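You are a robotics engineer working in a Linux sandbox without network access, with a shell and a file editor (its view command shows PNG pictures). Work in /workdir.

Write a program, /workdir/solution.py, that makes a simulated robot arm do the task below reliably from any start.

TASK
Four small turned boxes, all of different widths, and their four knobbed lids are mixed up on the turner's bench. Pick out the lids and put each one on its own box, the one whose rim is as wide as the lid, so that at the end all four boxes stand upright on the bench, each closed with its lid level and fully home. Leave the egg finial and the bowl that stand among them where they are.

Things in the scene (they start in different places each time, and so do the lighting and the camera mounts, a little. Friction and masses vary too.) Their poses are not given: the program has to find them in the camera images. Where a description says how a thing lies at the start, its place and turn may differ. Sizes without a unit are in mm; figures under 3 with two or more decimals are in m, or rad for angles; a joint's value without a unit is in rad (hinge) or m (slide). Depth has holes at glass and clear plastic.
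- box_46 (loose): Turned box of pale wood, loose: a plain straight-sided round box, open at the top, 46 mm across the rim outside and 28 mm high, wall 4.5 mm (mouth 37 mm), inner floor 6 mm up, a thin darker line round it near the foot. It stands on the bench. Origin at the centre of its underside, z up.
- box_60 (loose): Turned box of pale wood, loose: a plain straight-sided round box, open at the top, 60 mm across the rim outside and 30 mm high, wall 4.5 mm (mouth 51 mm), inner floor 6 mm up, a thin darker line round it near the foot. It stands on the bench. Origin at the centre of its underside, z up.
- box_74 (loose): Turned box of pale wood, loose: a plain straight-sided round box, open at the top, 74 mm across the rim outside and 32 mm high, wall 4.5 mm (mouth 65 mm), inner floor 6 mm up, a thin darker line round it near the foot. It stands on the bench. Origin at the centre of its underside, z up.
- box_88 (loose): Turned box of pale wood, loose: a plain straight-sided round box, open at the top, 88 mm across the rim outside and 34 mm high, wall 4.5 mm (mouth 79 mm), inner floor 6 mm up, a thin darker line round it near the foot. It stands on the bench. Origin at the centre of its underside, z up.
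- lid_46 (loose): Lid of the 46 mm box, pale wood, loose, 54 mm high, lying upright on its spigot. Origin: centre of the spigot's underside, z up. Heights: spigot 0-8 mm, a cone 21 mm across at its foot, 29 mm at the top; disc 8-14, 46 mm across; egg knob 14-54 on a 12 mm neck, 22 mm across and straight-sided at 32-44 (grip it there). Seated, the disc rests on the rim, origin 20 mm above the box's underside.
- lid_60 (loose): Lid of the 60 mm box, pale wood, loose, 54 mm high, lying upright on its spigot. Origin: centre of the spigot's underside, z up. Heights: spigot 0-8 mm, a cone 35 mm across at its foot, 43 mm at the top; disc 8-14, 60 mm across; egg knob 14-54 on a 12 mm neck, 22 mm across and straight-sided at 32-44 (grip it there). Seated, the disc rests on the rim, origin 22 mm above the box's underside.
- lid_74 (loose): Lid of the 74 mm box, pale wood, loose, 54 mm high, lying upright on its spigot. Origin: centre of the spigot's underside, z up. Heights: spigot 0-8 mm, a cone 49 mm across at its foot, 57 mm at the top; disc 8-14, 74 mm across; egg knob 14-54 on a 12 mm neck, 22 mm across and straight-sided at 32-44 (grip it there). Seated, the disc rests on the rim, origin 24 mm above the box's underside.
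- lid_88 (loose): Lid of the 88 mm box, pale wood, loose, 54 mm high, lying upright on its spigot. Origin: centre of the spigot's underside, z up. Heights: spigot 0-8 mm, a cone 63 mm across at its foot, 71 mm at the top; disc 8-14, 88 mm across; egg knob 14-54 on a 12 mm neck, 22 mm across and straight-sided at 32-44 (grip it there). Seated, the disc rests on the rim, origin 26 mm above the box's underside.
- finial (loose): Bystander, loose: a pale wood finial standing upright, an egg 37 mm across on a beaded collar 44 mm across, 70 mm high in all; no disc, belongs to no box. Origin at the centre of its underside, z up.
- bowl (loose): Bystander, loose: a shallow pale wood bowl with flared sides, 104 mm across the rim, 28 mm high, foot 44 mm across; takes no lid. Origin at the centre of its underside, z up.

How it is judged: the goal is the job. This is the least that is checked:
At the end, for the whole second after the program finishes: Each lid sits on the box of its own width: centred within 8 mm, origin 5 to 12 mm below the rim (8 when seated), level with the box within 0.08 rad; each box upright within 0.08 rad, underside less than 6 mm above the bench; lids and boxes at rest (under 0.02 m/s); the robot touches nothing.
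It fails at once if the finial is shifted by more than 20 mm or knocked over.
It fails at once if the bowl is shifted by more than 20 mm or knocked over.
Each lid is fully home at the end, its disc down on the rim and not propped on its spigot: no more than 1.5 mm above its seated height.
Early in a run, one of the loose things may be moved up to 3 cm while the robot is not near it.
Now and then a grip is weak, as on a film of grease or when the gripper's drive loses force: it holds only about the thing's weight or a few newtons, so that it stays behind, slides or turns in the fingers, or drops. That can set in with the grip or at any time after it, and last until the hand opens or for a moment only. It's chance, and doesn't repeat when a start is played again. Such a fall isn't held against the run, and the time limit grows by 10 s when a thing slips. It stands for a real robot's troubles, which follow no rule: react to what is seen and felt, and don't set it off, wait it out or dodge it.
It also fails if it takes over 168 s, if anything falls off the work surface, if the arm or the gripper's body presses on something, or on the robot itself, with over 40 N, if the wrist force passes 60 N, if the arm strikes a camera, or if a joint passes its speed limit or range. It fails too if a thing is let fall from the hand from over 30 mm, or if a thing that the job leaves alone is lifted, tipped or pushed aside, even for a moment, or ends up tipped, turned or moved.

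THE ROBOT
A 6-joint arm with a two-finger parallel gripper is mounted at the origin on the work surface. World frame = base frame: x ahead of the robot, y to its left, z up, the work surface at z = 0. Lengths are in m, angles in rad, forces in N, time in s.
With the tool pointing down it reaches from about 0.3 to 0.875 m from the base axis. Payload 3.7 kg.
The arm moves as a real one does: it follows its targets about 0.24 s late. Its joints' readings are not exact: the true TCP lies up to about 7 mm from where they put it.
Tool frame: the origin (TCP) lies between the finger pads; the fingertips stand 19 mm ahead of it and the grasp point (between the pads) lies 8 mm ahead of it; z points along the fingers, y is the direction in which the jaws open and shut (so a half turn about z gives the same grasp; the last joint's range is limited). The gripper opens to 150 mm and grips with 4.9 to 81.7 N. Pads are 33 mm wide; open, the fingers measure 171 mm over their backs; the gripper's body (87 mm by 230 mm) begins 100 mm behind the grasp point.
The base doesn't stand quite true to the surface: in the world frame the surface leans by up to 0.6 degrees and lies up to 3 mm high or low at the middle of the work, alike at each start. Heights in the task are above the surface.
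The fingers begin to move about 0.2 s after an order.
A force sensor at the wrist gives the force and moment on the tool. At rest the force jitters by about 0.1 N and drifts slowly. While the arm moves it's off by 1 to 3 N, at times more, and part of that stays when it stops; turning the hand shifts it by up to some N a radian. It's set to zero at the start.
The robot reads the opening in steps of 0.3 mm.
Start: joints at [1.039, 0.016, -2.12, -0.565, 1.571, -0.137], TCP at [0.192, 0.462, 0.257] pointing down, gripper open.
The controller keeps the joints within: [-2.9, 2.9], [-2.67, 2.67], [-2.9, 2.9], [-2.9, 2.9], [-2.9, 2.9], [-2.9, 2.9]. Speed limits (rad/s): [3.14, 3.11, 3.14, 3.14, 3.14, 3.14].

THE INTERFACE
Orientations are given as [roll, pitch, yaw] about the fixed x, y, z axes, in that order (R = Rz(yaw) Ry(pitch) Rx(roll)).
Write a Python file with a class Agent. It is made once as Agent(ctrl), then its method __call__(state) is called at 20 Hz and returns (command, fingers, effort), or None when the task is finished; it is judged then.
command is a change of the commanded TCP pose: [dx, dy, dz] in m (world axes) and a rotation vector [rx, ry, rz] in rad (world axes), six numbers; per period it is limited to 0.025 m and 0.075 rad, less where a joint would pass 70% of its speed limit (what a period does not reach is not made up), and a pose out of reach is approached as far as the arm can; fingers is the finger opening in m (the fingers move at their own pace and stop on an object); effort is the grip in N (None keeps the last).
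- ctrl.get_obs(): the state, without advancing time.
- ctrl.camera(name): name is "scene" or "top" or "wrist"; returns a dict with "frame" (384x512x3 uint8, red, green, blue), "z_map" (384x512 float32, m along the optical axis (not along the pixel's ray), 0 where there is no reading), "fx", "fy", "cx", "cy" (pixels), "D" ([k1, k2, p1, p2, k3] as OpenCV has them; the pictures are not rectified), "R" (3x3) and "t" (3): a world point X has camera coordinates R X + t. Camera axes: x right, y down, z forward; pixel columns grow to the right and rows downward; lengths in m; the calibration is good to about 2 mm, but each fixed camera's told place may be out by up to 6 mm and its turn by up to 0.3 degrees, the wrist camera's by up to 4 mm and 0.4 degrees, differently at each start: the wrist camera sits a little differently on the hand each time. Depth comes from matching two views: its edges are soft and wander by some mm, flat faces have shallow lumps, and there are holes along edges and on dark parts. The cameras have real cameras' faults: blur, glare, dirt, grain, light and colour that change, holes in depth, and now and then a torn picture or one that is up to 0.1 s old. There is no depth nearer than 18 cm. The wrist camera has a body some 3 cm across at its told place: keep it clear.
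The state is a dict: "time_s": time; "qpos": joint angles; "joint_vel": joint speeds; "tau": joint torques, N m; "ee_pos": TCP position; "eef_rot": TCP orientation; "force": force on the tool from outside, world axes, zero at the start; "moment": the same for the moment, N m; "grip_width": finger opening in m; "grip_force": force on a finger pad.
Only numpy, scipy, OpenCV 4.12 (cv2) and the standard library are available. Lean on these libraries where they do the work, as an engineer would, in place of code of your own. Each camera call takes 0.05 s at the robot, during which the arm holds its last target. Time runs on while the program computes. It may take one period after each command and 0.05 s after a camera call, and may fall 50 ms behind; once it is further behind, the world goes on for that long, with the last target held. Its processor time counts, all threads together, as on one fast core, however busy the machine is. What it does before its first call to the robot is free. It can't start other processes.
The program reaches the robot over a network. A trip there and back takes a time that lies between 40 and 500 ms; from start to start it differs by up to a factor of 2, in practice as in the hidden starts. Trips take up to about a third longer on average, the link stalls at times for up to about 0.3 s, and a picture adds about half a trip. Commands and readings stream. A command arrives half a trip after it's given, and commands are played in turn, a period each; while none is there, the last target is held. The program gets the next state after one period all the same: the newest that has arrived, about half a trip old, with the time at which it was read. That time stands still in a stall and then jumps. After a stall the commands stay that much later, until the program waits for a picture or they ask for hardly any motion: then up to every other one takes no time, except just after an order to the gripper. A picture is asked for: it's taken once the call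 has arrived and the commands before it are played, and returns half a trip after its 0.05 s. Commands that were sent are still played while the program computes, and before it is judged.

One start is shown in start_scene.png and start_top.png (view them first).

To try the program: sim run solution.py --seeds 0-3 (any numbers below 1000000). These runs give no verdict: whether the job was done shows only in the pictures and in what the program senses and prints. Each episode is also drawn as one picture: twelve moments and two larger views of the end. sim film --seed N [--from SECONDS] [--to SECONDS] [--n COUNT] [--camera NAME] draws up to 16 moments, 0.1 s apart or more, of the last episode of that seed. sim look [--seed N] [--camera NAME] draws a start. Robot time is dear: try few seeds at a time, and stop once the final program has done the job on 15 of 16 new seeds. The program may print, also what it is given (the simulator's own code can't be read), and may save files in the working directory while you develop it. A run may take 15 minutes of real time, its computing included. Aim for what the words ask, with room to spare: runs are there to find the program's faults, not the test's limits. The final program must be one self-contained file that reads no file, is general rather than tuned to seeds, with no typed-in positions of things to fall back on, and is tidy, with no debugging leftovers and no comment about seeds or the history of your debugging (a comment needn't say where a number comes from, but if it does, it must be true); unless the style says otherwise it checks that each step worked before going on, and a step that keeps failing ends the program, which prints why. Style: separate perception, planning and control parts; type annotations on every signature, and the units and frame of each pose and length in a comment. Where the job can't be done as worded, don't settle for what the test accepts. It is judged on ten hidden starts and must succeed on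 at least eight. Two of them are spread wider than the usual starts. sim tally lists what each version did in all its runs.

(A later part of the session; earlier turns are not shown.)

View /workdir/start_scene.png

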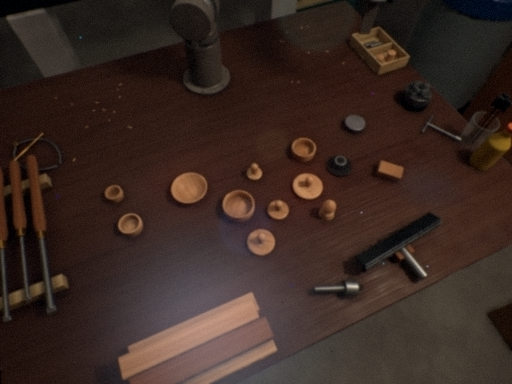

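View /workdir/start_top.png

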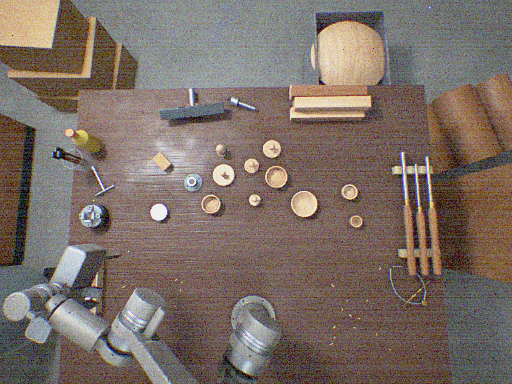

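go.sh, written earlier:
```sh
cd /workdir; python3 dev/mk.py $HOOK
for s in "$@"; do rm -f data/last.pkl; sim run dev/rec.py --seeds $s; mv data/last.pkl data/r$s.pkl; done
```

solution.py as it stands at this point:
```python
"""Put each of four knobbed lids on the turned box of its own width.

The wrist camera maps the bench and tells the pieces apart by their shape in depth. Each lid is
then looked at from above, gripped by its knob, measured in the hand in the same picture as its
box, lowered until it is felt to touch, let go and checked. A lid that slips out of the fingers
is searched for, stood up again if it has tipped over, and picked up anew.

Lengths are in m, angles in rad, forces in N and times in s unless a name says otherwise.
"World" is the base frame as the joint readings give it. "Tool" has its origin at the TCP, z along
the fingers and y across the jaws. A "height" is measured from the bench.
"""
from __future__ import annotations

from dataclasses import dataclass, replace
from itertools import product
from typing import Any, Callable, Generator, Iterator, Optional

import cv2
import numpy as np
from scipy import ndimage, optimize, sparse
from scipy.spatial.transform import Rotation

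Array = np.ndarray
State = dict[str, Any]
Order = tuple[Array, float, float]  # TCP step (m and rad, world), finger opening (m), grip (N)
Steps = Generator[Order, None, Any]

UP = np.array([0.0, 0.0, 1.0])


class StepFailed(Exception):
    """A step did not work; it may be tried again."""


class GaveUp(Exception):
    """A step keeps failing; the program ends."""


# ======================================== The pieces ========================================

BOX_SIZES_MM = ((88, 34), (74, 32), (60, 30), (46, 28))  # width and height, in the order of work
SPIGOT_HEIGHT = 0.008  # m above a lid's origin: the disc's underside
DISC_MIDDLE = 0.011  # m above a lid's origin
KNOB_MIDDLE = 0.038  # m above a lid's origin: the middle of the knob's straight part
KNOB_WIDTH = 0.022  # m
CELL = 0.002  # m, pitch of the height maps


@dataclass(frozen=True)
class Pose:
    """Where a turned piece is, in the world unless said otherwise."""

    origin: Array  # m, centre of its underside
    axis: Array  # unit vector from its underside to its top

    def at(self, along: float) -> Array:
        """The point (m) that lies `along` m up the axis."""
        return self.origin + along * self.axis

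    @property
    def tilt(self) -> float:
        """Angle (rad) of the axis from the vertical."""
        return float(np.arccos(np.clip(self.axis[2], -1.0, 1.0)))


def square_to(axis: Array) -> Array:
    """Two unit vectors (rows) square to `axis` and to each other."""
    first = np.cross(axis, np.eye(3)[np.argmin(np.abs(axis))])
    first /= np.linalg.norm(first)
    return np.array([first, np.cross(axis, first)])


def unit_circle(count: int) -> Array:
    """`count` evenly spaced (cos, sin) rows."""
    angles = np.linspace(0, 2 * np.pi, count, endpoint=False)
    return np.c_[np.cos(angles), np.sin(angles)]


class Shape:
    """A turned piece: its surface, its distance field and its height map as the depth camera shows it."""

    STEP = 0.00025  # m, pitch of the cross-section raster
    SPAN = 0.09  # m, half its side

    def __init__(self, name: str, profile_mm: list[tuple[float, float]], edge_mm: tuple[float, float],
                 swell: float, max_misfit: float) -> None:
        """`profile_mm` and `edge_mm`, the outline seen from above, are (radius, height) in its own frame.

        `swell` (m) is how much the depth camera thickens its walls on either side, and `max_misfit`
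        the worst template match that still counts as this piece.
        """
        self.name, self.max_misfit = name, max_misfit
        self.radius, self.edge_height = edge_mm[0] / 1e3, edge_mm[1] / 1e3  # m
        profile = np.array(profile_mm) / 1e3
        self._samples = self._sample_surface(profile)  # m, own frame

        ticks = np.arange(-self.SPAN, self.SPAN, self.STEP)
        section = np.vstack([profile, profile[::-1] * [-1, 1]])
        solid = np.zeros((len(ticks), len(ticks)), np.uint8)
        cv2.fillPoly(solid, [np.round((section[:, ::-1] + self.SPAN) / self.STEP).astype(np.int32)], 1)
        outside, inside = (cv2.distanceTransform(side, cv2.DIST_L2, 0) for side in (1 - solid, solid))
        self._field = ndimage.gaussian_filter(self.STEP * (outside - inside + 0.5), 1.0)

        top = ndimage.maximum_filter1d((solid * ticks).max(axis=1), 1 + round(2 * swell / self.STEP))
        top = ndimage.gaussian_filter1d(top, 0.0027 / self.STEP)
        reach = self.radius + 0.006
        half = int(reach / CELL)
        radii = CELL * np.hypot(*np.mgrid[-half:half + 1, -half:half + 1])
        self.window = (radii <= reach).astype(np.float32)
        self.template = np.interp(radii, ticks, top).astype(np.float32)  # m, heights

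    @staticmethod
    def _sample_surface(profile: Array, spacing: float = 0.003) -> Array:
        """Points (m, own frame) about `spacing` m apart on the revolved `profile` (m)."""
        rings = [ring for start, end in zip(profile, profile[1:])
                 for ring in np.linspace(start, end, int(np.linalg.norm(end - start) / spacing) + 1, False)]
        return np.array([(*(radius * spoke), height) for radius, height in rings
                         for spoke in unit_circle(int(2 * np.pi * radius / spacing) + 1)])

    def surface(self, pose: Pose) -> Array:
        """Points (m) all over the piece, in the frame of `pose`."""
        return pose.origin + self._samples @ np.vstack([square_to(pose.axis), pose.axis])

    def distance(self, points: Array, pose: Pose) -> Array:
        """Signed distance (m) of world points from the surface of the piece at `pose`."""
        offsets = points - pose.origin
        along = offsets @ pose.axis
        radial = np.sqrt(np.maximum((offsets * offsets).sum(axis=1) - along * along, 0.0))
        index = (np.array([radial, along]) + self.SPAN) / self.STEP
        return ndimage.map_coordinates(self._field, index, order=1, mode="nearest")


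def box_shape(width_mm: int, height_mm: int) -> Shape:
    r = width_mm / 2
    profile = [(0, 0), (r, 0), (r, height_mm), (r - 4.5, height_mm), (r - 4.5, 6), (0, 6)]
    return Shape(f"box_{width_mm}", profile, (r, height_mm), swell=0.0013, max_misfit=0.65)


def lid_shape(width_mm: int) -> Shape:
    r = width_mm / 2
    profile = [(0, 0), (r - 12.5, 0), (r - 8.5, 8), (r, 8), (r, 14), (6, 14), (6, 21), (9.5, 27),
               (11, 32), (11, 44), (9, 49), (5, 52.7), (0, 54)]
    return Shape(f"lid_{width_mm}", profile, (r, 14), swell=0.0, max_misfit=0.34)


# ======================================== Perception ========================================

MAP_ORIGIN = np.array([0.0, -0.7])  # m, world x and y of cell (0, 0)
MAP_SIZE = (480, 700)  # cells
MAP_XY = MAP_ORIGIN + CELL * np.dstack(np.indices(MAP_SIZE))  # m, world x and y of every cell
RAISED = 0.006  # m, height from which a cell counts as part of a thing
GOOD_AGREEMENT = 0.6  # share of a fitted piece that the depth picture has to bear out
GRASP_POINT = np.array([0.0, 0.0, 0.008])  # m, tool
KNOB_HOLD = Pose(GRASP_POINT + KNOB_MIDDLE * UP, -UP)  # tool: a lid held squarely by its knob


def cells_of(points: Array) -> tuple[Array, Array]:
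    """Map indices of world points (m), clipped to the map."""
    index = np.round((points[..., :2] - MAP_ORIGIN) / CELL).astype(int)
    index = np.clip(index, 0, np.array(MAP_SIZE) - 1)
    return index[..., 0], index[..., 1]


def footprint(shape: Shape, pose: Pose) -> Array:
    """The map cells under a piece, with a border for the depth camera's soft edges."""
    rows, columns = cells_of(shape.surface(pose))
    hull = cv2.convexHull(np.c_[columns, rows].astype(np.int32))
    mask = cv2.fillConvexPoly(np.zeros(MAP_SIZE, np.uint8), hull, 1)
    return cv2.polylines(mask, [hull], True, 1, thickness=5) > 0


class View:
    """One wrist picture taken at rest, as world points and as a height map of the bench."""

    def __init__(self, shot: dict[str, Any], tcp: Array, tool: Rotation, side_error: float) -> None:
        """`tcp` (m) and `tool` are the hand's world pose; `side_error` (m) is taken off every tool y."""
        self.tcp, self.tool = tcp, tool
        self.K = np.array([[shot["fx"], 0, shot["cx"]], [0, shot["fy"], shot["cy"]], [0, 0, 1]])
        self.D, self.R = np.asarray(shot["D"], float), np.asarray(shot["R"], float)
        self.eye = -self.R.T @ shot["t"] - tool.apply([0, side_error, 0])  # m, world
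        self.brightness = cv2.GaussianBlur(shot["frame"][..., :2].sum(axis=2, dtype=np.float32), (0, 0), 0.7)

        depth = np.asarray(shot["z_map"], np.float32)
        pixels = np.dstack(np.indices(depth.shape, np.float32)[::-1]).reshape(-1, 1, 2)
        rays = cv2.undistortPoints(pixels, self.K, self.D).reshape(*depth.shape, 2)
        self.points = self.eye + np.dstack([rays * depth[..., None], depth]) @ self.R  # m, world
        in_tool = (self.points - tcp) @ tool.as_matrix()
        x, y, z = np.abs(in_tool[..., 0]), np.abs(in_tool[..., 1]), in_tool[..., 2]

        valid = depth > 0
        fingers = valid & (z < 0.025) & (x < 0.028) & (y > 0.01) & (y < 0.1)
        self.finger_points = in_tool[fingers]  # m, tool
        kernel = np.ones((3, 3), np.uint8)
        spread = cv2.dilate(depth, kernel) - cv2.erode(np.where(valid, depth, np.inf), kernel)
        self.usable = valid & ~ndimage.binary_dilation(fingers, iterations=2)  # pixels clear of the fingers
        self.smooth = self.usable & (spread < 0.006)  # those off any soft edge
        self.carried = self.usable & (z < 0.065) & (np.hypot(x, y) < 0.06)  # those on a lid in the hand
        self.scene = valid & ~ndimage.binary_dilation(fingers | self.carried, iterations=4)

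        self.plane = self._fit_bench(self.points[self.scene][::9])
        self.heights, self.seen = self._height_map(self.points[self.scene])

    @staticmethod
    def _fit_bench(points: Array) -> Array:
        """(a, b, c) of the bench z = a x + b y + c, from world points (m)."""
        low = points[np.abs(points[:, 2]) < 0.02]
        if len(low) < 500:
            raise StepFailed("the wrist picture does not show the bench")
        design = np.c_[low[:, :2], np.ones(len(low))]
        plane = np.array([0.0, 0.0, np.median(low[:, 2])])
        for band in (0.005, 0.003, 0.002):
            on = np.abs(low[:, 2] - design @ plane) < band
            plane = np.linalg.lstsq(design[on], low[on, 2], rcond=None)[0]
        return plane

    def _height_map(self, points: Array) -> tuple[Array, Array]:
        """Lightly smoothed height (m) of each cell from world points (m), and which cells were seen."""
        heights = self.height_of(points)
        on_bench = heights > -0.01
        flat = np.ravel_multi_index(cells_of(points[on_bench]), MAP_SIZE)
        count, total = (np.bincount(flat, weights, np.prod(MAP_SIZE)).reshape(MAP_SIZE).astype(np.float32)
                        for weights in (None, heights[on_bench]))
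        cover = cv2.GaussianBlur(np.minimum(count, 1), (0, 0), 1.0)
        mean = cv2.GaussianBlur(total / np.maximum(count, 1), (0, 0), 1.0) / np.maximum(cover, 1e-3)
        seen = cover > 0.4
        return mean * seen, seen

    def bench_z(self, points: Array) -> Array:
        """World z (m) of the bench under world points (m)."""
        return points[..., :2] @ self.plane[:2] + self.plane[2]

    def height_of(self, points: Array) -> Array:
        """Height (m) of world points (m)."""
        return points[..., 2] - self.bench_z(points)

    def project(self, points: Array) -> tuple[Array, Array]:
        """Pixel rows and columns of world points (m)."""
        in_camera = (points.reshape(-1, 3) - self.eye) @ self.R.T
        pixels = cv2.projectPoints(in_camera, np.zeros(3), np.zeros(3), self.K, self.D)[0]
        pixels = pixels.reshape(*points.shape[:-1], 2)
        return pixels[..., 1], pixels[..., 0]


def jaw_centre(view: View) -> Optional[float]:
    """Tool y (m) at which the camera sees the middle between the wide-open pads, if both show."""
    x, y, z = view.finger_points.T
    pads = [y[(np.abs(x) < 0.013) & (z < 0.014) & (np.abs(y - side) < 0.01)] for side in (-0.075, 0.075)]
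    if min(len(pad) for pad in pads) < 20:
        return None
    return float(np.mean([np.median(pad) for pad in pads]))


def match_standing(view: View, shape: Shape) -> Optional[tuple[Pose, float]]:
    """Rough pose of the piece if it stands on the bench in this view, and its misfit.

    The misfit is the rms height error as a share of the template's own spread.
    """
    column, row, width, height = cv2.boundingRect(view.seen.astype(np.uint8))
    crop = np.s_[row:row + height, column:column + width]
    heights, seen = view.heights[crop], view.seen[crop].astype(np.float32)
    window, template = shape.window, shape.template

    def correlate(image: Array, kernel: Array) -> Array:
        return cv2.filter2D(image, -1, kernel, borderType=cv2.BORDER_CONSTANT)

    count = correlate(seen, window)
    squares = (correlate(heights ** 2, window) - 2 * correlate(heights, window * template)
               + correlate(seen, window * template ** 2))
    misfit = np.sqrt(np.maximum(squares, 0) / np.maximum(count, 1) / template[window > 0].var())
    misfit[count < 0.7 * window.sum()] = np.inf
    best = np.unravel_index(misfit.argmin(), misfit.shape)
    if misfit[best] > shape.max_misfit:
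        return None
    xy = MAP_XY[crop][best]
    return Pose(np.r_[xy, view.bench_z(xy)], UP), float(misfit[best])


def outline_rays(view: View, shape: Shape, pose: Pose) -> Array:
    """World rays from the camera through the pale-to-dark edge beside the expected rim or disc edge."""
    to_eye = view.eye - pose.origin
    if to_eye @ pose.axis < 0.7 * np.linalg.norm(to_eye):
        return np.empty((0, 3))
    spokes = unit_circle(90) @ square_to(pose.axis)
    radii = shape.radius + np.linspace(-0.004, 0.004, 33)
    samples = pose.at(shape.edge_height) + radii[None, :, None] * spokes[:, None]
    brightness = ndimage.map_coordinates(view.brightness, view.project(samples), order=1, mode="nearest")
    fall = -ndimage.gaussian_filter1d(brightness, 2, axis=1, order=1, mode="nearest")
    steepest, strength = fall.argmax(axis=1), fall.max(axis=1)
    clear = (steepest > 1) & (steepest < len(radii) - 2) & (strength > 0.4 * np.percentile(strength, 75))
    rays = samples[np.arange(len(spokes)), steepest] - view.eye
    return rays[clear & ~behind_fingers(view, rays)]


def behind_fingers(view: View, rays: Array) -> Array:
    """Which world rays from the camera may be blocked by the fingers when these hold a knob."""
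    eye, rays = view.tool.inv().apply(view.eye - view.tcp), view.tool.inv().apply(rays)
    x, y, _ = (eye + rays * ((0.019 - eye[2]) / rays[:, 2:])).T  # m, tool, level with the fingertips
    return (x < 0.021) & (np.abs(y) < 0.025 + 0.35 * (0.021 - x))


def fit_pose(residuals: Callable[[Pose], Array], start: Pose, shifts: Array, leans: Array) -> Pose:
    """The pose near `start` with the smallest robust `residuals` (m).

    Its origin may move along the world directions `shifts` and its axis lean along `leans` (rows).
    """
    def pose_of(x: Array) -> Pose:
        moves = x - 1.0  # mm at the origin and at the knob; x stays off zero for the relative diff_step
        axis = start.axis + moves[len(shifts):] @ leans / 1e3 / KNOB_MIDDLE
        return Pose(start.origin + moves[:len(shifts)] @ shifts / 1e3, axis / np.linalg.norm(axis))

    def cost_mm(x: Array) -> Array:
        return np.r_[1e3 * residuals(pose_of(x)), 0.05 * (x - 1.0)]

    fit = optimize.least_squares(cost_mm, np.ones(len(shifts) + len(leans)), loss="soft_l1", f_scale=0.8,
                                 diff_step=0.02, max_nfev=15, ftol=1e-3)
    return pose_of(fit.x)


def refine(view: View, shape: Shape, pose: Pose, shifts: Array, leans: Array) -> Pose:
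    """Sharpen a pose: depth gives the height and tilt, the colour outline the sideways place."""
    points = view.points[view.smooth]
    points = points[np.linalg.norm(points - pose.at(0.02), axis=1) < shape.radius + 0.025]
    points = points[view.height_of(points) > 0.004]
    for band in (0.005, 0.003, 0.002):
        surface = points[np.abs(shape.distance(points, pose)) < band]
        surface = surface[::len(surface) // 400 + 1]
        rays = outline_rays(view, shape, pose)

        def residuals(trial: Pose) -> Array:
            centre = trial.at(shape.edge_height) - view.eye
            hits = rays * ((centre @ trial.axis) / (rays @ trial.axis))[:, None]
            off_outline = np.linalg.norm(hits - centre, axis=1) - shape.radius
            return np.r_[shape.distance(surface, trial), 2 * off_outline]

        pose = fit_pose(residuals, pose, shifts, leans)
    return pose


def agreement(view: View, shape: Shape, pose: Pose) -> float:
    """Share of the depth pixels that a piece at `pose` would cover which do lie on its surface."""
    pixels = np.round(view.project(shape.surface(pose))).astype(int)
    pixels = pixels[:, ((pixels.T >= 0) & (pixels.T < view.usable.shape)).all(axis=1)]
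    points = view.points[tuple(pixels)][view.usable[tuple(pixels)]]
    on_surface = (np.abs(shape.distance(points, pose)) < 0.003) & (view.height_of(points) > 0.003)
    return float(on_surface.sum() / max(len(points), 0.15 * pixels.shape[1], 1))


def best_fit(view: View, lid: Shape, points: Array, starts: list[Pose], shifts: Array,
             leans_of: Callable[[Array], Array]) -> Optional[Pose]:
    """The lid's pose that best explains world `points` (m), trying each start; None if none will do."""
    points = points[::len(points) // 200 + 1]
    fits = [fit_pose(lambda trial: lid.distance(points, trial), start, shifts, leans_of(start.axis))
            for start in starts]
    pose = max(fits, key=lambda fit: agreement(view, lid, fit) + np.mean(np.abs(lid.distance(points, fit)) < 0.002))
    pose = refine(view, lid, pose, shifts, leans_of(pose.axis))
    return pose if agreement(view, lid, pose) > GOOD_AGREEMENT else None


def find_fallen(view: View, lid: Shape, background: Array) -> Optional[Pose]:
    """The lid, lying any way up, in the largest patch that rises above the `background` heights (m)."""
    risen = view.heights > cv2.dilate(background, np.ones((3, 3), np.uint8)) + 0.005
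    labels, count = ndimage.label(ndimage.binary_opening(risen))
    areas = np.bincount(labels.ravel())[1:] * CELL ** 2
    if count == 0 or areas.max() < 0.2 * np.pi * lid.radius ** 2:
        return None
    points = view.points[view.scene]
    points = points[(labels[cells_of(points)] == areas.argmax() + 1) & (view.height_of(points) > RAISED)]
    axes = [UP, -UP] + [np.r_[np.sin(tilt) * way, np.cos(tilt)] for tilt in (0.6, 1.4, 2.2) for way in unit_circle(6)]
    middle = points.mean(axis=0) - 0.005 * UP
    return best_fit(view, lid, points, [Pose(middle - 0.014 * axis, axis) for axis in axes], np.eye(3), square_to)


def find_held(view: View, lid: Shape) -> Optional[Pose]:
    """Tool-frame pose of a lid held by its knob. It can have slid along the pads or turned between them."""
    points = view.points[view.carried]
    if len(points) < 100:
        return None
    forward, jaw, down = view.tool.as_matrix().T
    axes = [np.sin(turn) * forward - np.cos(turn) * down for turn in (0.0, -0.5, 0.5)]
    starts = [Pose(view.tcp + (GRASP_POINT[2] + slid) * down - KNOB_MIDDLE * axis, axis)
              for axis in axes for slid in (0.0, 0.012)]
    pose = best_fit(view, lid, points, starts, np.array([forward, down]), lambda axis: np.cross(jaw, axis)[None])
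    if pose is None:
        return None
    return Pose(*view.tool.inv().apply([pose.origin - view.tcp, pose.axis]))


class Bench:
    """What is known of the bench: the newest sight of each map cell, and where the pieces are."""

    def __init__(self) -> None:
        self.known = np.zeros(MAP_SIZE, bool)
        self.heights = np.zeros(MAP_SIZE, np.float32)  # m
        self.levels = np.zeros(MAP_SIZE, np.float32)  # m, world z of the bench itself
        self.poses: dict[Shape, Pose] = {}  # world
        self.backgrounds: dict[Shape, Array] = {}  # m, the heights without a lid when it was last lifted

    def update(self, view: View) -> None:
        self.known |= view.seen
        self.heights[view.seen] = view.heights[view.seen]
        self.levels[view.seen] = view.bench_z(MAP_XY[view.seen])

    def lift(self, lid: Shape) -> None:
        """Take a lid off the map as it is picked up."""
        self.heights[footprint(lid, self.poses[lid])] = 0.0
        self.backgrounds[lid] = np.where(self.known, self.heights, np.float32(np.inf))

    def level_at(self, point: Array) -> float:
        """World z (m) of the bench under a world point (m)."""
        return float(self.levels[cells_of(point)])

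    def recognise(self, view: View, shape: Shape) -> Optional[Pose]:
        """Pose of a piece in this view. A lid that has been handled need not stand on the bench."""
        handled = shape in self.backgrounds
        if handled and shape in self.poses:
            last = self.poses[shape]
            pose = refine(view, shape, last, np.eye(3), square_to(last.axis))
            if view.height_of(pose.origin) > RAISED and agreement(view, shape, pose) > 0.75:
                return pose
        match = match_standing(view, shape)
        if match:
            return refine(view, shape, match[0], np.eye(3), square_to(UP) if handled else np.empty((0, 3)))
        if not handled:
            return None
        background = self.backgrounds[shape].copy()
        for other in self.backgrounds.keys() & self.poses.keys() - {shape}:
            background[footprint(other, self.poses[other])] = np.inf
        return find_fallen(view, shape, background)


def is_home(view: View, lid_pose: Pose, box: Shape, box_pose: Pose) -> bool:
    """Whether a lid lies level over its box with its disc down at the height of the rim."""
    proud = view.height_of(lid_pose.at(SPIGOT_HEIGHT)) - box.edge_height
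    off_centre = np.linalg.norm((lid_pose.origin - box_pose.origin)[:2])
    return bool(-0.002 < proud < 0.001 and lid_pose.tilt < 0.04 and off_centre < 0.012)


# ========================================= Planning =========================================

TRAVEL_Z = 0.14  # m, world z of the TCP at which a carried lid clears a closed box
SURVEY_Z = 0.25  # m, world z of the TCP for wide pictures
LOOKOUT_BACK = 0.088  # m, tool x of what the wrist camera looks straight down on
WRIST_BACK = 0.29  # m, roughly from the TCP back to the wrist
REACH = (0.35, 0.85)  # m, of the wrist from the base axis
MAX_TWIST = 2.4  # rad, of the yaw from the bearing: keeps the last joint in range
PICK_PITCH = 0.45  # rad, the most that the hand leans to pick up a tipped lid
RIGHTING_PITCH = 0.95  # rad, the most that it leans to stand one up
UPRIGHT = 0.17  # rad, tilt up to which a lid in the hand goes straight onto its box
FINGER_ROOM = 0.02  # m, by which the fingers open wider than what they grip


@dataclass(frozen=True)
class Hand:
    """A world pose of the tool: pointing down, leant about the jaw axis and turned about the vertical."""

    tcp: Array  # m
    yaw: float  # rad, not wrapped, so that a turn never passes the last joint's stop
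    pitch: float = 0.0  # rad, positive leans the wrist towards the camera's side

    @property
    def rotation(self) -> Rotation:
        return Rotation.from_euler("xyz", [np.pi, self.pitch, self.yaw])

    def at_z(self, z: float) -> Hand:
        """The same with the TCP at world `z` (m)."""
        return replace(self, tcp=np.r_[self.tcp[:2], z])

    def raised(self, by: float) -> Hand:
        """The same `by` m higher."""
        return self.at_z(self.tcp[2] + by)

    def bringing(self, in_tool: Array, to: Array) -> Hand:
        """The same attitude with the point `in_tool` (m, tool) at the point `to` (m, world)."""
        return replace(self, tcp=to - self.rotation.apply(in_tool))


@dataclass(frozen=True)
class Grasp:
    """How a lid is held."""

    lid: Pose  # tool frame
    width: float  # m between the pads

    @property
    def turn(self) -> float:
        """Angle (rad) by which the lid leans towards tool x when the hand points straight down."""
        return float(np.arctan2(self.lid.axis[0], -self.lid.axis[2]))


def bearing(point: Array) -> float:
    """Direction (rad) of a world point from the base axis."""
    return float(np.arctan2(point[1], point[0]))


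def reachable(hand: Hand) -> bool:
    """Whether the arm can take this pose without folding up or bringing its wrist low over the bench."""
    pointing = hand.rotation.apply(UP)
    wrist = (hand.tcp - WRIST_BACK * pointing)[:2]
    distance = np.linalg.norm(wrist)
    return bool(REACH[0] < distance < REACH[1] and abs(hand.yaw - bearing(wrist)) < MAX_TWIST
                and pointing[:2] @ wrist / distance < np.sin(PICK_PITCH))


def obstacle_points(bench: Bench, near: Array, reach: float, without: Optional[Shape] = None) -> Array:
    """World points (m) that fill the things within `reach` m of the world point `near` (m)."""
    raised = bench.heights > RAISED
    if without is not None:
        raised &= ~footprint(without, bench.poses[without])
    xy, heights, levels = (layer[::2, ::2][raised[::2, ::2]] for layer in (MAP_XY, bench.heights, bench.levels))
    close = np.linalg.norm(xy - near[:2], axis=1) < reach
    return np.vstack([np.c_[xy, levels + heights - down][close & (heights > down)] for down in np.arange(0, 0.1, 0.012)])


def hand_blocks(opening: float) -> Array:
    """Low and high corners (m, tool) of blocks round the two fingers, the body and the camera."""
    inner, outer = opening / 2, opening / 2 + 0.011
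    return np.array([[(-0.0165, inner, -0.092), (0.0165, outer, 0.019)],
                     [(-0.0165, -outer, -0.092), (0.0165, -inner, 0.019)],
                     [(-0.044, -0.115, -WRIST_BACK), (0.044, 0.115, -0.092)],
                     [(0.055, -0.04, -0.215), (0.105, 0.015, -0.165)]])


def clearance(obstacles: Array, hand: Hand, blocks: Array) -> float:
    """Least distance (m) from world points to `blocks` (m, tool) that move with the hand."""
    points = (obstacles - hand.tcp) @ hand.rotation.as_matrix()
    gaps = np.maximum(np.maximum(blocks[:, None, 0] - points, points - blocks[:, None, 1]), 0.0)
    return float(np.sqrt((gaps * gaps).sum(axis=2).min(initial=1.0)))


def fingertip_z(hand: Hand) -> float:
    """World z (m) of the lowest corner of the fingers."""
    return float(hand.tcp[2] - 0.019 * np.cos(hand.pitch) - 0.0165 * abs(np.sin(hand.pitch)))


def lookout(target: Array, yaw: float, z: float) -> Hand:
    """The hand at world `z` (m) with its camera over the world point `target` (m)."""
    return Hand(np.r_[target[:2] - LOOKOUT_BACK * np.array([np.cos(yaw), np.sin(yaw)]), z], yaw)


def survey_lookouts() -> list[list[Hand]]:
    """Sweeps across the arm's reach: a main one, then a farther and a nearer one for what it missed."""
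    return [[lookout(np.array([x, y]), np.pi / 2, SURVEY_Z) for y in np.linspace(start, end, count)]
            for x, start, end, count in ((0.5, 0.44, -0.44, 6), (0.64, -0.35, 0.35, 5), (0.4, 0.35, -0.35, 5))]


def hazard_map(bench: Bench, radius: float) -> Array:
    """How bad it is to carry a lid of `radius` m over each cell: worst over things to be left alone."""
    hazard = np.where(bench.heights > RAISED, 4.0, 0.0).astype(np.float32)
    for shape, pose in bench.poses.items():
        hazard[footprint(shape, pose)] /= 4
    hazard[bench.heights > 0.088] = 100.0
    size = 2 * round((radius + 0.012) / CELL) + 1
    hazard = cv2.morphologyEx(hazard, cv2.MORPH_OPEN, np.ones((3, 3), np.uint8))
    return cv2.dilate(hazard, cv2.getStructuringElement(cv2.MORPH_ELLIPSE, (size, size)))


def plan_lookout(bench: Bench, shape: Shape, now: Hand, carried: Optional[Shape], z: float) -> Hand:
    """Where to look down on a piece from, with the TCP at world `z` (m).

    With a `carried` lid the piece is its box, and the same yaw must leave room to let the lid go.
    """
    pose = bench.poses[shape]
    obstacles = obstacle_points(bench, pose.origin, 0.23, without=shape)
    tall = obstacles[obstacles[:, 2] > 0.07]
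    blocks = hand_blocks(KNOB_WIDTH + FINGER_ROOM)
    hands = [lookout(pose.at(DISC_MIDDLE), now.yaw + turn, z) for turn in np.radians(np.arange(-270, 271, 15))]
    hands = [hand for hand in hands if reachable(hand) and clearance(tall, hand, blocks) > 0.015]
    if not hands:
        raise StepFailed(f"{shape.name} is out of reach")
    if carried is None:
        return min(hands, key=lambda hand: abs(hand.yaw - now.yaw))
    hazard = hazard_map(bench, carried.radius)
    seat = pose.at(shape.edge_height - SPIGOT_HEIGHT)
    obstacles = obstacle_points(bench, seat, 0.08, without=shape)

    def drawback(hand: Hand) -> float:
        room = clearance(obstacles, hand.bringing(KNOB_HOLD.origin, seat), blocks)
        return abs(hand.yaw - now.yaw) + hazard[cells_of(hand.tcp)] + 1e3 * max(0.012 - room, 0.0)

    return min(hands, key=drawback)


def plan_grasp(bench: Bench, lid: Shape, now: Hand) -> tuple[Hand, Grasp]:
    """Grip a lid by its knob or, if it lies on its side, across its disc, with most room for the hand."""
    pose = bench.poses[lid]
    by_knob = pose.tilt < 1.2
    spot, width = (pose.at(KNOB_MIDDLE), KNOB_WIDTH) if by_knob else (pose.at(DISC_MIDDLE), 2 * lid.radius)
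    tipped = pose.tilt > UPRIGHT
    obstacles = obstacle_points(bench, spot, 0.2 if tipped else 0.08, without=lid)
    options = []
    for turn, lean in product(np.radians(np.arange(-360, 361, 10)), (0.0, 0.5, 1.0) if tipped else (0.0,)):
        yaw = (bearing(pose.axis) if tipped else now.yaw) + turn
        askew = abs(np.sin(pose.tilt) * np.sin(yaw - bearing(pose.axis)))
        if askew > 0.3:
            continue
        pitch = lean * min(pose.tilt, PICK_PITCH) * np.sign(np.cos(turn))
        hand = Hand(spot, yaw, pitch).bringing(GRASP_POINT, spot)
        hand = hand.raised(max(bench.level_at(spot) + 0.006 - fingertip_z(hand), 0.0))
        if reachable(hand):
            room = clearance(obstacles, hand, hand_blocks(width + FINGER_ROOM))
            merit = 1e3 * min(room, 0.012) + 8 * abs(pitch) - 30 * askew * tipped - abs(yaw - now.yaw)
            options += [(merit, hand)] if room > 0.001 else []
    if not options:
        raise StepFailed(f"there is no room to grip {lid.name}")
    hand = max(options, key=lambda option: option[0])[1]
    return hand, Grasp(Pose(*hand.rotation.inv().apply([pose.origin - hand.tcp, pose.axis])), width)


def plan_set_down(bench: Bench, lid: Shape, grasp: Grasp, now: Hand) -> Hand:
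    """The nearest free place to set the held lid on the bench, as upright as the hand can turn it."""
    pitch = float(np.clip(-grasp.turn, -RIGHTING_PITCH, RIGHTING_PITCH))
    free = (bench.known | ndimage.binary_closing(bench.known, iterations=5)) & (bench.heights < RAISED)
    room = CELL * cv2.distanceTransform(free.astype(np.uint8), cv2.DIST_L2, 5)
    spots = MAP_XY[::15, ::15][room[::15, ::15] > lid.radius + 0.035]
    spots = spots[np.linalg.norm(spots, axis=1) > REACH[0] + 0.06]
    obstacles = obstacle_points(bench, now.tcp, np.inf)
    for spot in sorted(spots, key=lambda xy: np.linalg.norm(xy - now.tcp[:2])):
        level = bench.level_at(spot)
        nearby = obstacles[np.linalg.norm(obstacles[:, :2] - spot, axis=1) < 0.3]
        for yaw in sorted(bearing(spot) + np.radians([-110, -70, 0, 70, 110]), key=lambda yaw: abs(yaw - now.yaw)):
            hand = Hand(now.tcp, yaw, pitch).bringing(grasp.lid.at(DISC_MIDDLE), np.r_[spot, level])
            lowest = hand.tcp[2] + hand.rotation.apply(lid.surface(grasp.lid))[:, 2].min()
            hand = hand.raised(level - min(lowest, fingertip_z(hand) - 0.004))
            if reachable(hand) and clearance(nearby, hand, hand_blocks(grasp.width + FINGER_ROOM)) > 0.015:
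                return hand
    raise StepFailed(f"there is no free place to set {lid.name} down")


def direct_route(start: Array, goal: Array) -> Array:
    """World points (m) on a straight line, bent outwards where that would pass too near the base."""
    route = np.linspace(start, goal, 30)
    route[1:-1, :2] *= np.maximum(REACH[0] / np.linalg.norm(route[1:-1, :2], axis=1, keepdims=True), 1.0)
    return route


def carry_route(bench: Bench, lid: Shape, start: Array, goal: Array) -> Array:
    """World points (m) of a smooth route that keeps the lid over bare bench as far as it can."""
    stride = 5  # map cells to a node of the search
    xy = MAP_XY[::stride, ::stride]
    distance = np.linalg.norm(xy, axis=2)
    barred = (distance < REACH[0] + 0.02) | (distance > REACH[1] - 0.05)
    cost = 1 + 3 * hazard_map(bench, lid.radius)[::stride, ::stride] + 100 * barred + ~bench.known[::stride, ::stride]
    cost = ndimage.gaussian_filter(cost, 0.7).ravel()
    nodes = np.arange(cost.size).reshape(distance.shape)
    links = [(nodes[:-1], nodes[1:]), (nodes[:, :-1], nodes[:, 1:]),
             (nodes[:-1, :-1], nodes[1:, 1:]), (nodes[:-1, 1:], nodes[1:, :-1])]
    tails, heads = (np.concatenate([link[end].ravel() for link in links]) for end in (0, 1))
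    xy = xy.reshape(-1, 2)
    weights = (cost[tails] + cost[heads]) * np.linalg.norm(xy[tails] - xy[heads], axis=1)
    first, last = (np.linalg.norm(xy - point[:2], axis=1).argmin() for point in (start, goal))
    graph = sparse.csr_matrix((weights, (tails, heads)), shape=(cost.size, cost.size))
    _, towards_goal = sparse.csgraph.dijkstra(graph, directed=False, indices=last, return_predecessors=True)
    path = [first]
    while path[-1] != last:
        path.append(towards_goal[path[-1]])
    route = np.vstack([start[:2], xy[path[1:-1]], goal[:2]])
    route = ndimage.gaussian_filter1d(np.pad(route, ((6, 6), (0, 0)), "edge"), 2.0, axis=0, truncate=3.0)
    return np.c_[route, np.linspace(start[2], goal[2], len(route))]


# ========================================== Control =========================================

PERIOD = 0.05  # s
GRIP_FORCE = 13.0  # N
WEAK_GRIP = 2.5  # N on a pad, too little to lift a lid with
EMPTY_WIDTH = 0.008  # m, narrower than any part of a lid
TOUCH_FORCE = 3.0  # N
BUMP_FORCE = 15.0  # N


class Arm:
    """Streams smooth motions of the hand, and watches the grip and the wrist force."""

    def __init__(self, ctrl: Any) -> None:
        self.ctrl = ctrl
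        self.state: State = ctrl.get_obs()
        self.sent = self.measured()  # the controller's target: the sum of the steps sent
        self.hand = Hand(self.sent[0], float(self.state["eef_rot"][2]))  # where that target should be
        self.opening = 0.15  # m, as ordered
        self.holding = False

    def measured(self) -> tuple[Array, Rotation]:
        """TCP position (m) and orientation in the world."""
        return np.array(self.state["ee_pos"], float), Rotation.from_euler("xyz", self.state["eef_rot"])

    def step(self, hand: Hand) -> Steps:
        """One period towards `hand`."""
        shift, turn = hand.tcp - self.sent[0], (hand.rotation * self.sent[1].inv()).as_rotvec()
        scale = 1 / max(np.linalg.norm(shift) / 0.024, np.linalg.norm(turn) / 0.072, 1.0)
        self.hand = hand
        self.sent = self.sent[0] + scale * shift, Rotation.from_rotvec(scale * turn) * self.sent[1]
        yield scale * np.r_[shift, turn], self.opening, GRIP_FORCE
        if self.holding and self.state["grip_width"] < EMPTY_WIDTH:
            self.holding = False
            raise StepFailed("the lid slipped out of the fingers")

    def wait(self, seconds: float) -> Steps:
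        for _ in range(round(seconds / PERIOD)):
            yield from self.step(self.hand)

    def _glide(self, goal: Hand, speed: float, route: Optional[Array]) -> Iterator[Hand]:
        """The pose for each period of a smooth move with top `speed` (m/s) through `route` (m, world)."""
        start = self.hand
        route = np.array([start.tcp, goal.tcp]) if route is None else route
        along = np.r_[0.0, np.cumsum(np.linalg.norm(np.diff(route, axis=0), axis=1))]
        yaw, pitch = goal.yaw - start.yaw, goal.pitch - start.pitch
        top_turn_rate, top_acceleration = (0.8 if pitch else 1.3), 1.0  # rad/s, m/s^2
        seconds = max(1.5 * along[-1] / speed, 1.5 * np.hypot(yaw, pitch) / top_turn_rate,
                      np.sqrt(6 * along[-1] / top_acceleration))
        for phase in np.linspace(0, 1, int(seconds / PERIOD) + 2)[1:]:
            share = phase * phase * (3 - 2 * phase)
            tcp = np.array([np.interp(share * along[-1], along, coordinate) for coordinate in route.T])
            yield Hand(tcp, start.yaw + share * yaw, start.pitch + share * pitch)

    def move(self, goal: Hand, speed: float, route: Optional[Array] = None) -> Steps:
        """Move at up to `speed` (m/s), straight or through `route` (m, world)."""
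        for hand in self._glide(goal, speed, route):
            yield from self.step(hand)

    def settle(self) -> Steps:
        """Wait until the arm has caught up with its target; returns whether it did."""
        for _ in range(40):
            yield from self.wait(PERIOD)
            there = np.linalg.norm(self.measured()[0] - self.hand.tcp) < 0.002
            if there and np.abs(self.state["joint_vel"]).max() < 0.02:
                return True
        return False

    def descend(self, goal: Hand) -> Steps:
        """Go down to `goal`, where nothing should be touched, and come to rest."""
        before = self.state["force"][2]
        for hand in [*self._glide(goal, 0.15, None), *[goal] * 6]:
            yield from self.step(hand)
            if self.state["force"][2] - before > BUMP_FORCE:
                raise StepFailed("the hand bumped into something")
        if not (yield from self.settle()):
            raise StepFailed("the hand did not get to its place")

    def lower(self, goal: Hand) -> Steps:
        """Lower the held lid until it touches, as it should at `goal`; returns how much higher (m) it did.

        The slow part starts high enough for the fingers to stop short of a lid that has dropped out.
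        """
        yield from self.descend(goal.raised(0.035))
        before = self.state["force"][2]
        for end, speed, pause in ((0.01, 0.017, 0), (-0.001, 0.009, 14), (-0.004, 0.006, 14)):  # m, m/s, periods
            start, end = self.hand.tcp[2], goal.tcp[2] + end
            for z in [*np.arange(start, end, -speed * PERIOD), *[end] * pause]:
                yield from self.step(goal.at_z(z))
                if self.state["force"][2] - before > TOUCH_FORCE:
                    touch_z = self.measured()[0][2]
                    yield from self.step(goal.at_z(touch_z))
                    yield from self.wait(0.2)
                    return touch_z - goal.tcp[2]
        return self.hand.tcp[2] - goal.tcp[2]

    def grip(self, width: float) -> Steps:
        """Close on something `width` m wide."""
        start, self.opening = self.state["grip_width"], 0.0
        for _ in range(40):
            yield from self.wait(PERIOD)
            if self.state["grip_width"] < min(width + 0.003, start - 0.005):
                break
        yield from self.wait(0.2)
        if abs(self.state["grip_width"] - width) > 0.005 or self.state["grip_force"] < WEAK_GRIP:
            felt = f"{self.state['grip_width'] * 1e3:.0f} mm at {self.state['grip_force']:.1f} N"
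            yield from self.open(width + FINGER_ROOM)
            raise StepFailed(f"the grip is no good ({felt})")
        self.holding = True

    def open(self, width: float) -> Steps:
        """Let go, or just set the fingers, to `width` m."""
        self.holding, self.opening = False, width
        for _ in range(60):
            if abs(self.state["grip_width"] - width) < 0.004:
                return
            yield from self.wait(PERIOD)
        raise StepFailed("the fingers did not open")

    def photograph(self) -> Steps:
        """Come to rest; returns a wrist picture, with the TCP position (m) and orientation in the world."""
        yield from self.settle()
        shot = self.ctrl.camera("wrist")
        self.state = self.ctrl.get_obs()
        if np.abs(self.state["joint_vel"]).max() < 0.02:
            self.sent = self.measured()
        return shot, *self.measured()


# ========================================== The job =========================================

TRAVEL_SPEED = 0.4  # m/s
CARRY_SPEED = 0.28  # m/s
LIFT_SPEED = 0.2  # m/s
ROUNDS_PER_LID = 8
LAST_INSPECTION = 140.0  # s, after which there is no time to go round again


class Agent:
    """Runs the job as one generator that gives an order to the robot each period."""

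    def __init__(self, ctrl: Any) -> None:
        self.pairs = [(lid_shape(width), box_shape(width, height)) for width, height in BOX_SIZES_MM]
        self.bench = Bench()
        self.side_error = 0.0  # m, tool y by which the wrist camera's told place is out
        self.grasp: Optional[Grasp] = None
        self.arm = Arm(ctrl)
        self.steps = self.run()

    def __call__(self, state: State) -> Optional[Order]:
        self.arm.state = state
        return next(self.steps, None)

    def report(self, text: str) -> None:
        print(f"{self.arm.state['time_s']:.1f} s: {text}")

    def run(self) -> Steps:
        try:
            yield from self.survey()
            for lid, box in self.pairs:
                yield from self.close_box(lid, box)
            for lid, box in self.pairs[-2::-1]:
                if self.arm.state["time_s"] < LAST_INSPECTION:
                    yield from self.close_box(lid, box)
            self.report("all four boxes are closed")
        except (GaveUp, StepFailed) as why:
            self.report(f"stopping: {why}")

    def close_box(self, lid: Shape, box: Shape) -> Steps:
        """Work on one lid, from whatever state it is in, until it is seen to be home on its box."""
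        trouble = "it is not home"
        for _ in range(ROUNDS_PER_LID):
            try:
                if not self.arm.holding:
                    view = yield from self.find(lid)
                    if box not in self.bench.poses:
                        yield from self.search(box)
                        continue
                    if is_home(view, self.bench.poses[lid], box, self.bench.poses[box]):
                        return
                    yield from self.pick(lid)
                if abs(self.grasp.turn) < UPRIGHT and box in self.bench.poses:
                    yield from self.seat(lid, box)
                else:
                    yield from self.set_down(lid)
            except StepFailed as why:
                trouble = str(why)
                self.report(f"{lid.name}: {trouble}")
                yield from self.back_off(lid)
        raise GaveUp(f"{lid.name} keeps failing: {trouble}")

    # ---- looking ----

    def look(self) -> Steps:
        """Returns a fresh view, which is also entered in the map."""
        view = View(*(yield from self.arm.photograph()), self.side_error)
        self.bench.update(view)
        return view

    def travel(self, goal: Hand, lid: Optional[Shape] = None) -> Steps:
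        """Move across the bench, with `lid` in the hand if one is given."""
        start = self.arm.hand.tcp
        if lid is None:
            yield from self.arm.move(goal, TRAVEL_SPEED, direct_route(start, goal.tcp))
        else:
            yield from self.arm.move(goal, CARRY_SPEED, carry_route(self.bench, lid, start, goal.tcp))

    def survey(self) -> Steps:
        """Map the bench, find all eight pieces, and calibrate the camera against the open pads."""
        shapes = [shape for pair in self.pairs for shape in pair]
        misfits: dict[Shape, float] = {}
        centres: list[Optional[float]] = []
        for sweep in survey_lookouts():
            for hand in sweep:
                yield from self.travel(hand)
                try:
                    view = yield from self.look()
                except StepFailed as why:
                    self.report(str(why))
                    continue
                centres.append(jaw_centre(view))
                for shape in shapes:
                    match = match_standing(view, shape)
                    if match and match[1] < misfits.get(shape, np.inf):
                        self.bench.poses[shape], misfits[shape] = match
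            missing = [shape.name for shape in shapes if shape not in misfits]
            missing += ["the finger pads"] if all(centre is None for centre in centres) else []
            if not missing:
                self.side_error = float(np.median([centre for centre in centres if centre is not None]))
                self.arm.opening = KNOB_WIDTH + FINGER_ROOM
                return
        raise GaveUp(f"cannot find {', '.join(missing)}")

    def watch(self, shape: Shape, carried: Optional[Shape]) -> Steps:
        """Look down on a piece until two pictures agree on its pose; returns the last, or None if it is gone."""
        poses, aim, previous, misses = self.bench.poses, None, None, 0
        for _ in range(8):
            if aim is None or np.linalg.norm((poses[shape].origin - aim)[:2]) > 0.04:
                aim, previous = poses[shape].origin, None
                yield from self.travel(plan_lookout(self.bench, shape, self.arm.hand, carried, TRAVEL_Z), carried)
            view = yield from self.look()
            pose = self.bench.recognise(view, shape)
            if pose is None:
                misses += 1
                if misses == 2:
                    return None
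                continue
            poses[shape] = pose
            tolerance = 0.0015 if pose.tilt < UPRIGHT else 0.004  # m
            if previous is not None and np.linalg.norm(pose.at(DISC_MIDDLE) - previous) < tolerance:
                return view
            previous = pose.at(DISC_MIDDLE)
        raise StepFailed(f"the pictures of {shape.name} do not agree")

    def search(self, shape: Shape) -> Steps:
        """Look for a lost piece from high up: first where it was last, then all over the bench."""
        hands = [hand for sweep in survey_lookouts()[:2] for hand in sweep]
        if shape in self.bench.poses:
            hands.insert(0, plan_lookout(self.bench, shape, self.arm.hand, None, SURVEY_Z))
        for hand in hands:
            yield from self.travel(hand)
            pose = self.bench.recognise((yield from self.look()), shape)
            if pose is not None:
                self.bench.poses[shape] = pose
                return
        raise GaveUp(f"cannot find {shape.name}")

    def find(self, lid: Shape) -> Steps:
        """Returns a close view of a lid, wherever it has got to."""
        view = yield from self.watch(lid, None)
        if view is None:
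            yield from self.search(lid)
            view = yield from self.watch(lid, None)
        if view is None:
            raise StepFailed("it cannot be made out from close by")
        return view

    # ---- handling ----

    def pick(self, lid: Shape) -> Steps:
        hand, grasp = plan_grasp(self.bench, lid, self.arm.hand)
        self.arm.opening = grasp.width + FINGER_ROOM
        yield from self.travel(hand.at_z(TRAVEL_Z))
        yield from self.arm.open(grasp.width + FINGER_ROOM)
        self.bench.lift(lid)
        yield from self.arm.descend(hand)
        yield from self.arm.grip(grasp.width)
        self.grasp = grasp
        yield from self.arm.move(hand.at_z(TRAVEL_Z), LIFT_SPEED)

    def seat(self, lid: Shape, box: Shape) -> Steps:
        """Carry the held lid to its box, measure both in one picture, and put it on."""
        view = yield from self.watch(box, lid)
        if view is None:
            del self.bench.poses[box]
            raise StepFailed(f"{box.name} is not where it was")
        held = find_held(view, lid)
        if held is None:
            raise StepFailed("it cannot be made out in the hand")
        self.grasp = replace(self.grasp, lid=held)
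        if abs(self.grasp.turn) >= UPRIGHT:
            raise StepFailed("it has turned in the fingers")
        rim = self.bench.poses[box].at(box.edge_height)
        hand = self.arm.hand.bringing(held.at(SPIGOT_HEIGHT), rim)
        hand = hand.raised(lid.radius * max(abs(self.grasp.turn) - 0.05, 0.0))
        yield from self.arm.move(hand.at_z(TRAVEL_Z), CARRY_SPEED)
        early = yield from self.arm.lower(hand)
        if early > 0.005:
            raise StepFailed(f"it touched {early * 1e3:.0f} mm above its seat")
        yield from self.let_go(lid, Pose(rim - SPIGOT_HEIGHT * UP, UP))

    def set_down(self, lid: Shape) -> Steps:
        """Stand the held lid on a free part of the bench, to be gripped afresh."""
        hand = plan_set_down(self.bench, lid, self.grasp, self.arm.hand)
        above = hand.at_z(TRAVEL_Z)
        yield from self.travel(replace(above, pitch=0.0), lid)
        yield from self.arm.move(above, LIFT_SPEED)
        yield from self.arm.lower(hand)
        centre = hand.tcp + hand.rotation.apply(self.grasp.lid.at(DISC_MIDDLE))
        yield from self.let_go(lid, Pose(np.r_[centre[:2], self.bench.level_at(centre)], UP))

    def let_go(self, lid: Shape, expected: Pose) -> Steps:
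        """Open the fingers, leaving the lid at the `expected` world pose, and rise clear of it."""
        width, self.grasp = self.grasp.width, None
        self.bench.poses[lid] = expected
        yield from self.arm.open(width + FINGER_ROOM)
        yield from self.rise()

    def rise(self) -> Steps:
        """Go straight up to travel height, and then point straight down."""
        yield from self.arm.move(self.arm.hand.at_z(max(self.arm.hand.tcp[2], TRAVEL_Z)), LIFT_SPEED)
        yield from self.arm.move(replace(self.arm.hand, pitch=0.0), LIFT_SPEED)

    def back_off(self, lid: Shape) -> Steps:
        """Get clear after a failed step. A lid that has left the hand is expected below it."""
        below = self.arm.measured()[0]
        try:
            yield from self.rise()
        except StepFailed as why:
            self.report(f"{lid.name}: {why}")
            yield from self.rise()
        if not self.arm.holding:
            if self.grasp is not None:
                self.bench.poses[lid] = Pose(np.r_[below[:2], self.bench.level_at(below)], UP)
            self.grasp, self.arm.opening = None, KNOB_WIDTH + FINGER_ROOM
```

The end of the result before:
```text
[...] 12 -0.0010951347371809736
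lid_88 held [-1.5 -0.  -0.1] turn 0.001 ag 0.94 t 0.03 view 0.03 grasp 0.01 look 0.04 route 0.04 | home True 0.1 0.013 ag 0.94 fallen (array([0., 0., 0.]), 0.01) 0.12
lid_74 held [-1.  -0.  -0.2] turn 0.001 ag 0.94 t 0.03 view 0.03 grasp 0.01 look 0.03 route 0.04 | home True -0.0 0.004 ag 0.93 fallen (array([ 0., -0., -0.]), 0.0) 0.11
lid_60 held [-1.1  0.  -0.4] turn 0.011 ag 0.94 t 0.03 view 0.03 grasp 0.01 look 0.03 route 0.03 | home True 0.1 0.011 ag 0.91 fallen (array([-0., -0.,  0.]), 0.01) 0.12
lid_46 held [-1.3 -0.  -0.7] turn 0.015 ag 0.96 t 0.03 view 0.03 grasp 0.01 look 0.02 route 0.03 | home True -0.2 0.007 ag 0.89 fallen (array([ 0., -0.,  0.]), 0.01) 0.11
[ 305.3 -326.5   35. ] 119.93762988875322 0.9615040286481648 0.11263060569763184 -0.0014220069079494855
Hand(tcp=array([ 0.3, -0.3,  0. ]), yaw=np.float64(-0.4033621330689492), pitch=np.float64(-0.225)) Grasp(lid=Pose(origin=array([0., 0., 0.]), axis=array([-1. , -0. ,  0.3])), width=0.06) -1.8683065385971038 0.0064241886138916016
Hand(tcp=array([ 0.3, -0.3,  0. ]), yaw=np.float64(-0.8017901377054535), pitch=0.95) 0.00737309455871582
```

```bash
cd /workdir; cat > dev/hook_log.py <<'E'

def _wrap(name,fmt):
    f=globals()[name]
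    def g(*a,**k):
        r=f(*a,**k); print('   %.1f %s %s'%(_A[0].arm.state['time_s'],name,fmt(a,r))); return r
    globals()[name]=g
_A=[]
_i=Agent.__init__
def _init(s,c): _A.append(s); _i(s,c)
Agent.__init__=_init
_mm=lambda v:np.round(np.asarray(v)*1e3,1).tolist()
_wrap('is_home',lambda a,r:'%s %s proud %.1f tilt %.3f off %s'%(a[2].name,r,1e3*(a[0].height_of(a[1].at(.008))-a[2].edge_height),a[1].tilt,_mm((a[1].origin-a[3].origin)[:2])))
_wrap('find_held',lambda a,r:r and '%s turn %.2f'%(_mm(r.at(.008)-KNOB_HOLD.at(.008)),Grasp(r,0).turn))
_wrap('find_fallen',lambda a,r:r and '%s tilt %.2f ag %.2f'%(_mm(r.origin),r.tilt,agreement(a[0],a[1],r)))
_wrap('plan_set_down',lambda a,r:'%s yaw %.2f pitch %.2f turn %.2f'%(_mm(r.tcp),r.yaw,r.pitch,a[2].turn))
_pg=plan_grasp
def plan_grasp(*a):
    h,g=_pg(*a)
    if abs(g.turn)>.1 or h.pitch: print('   grasp %s yaw %.2f pitch %.2f turn %.2f w %.3f'%(_mm(h.tcp),h.yaw,h.pitch,g.turn,g.width))
    return h,g
_lo=Arm.lower
def _lower(s,g):
    r=yield from _lo(s,g); print('   %.1f lowered %.1f'%(s.state['time_s'],r*1e3)); return r
Arm.lower=_lower
E
cat dev/hook_log.py > dev/hook_lay.py; cat >> dev/hook_lay.py <<'E'

def _run(self):
    arm,bench=self.arm,self.bench
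    yield from self.survey()
    for k in LAY:
        lid=self.pairs[k][0]
        yield from self.find(lid)
        p=bench.poses[lid];spot=p.at(KNOB_MIDDLE)
        opts=[Hand(spot,bearing(spot)+s*np.pi/2,.6).bringing(GRASP_POINT,spot) for s in (1,-1)]
        h=max(opts,key=lambda h:clearance(obstacle_points(bench,spot,.25,lid),h,hand_blocks(.042)))
        yield from self.travel(h.at_z(TRAVEL_Z)); bench.lift(lid)
        yield from arm.descend(h); yield from arm.grip(KNOB_WIDTH)
        true=Grasp(Pose(*h.rotation.inv().apply([p.origin-h.tcp,p.axis])),KNOB_WIDTH); self.grasp=true
        yield from self.rise()
        h=_ps(bench,lid,Grasp(Pose(true.lid.origin,np.array([1.,0,0])),.06),arm.hand)
        low=h.tcp[2]+h.rotation.apply(lid.surface(true.lid))[:,2].min()
        h=h.raised(bench.level_at(h.tcp)+.006-low); h=h.raised(max(0,.01-fingertip_z(h)))
        yield from self.travel(replace(h.at_z(TRAVEL_Z),pitch=0.),lid); yield from arm.move(h.at_z(TRAVEL_Z),.2)
        yield from arm.move(h,.1); yield from arm.settle()
        yield from arm.open(.11)
        self.grasp=None
        yield from self.rise(); arm.opening=.042
        bench.poses[lid]=Pose(np.r_[h.tcp[:2],0],UP)
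        self.report('laid '+lid.name)
        try: yield from self.close_box(*self.pairs[k])
        except GaveUp as e: self.report(str(e)); return
E
sed -i 's/^_wrap(.plan_set_down/_ps=plan_set_down\n&/' dev/hook_lay.py
cp dev/hook_lay.py dev/h.py; echo 'LAY=[3,0]; Agent.run=_run' >> dev/h.py; HOOK=dev/h.py bash dev/go.sh 20
```

```text
seed 20: stopped at 0.00 s: the program stopped with an error, or used up its computing time (0.0 s)
  peaks (forces smoothed over 0.04 s; joint_speed as a share of its limit): {'wrist_N': 0.0, 'joint_speed': 0.0}
  printed:
    Traceback (most recent call last):
      File "/workdir/dev/rec.py", line 1022, in __call__
        s._log.append((st,s.arm.tcp.copy(),s.arm.opening))
                          ^^^^^^^^^
    AttributeError: 'Arm' object has no attribute 'tcp'
1 run
mv: cannot stat 'data/last.pkl': No such file or directory
```

```bash
cd /workdir; sed -i 's/s.arm.tcp.copy()/s.arm.hand.tcp.copy()/' dev/mk.py; wc -l solution.py; HOOK=dev/h.py bash dev/go.sh 20
```

```text
1005 solution.py
seed 20: ran (115.7 s, 2.95 s of it while the program computed)
  peaks (forces smoothed over 0.04 s; joint_speed as a share of its limit): {'wrist_N': 9.58, 'joint_speed': 0.33}
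  printed:
    36.7 s: laid lid_46
       38.6 find_fallen [519.2, -86.5, 23.3] tilt 1.91 ag 0.94
       39.2 is_home box_46 False proud -5.7 tilt 1.923 off [-39.0, 193.6]
       grasp [525.7, -74.3, 28.7] yaw -2.08 pitch -0.45 turn -1.47 w 0.046
       43.7 plan_set_down [505.7, -107.1, 26.9] yaw -2.11 pitch 0.95 turn -1.47
       52.6 lowered -3.6
       57.7 find_fallen [506.9, -106.0, 4.8] tilt 0.60 ag 0.90
       58.3 is_home box_46 False proud -15.3 tilt 0.597 off [-51.0, 173.9]
       grasp [519.5, -84.7, 43.5] yaw -2.10 pitch -0.45 turn -0.15 w 0.022
       66.0 find_held [3.0, -0.0, -0.9] turn -0.14
       71.4 lowered 1.3
       75.0 is_home box_46 True proud -0.1 tilt 0.017 off [-0.4, 2.2]
    91.7 s: laid lid_88
       93.6 find_fallen [577.3, -202.1, -2.1] tilt 0.01 ag 0.96
       96.2 is_home box_88 False proud -26.1 tilt 0.006 off [-81.0, -299.7]
       105.0 find_held [0.1, -0.0, -1.1] turn 0.00
       110.5 lowered 1.1
       114.2 is_home box_88 True proud -0.0 tilt 0.008 off [1.2, 0.5]
seed 20 drawn, picture: /workdir/pics/film_12_20.png
1 run
```

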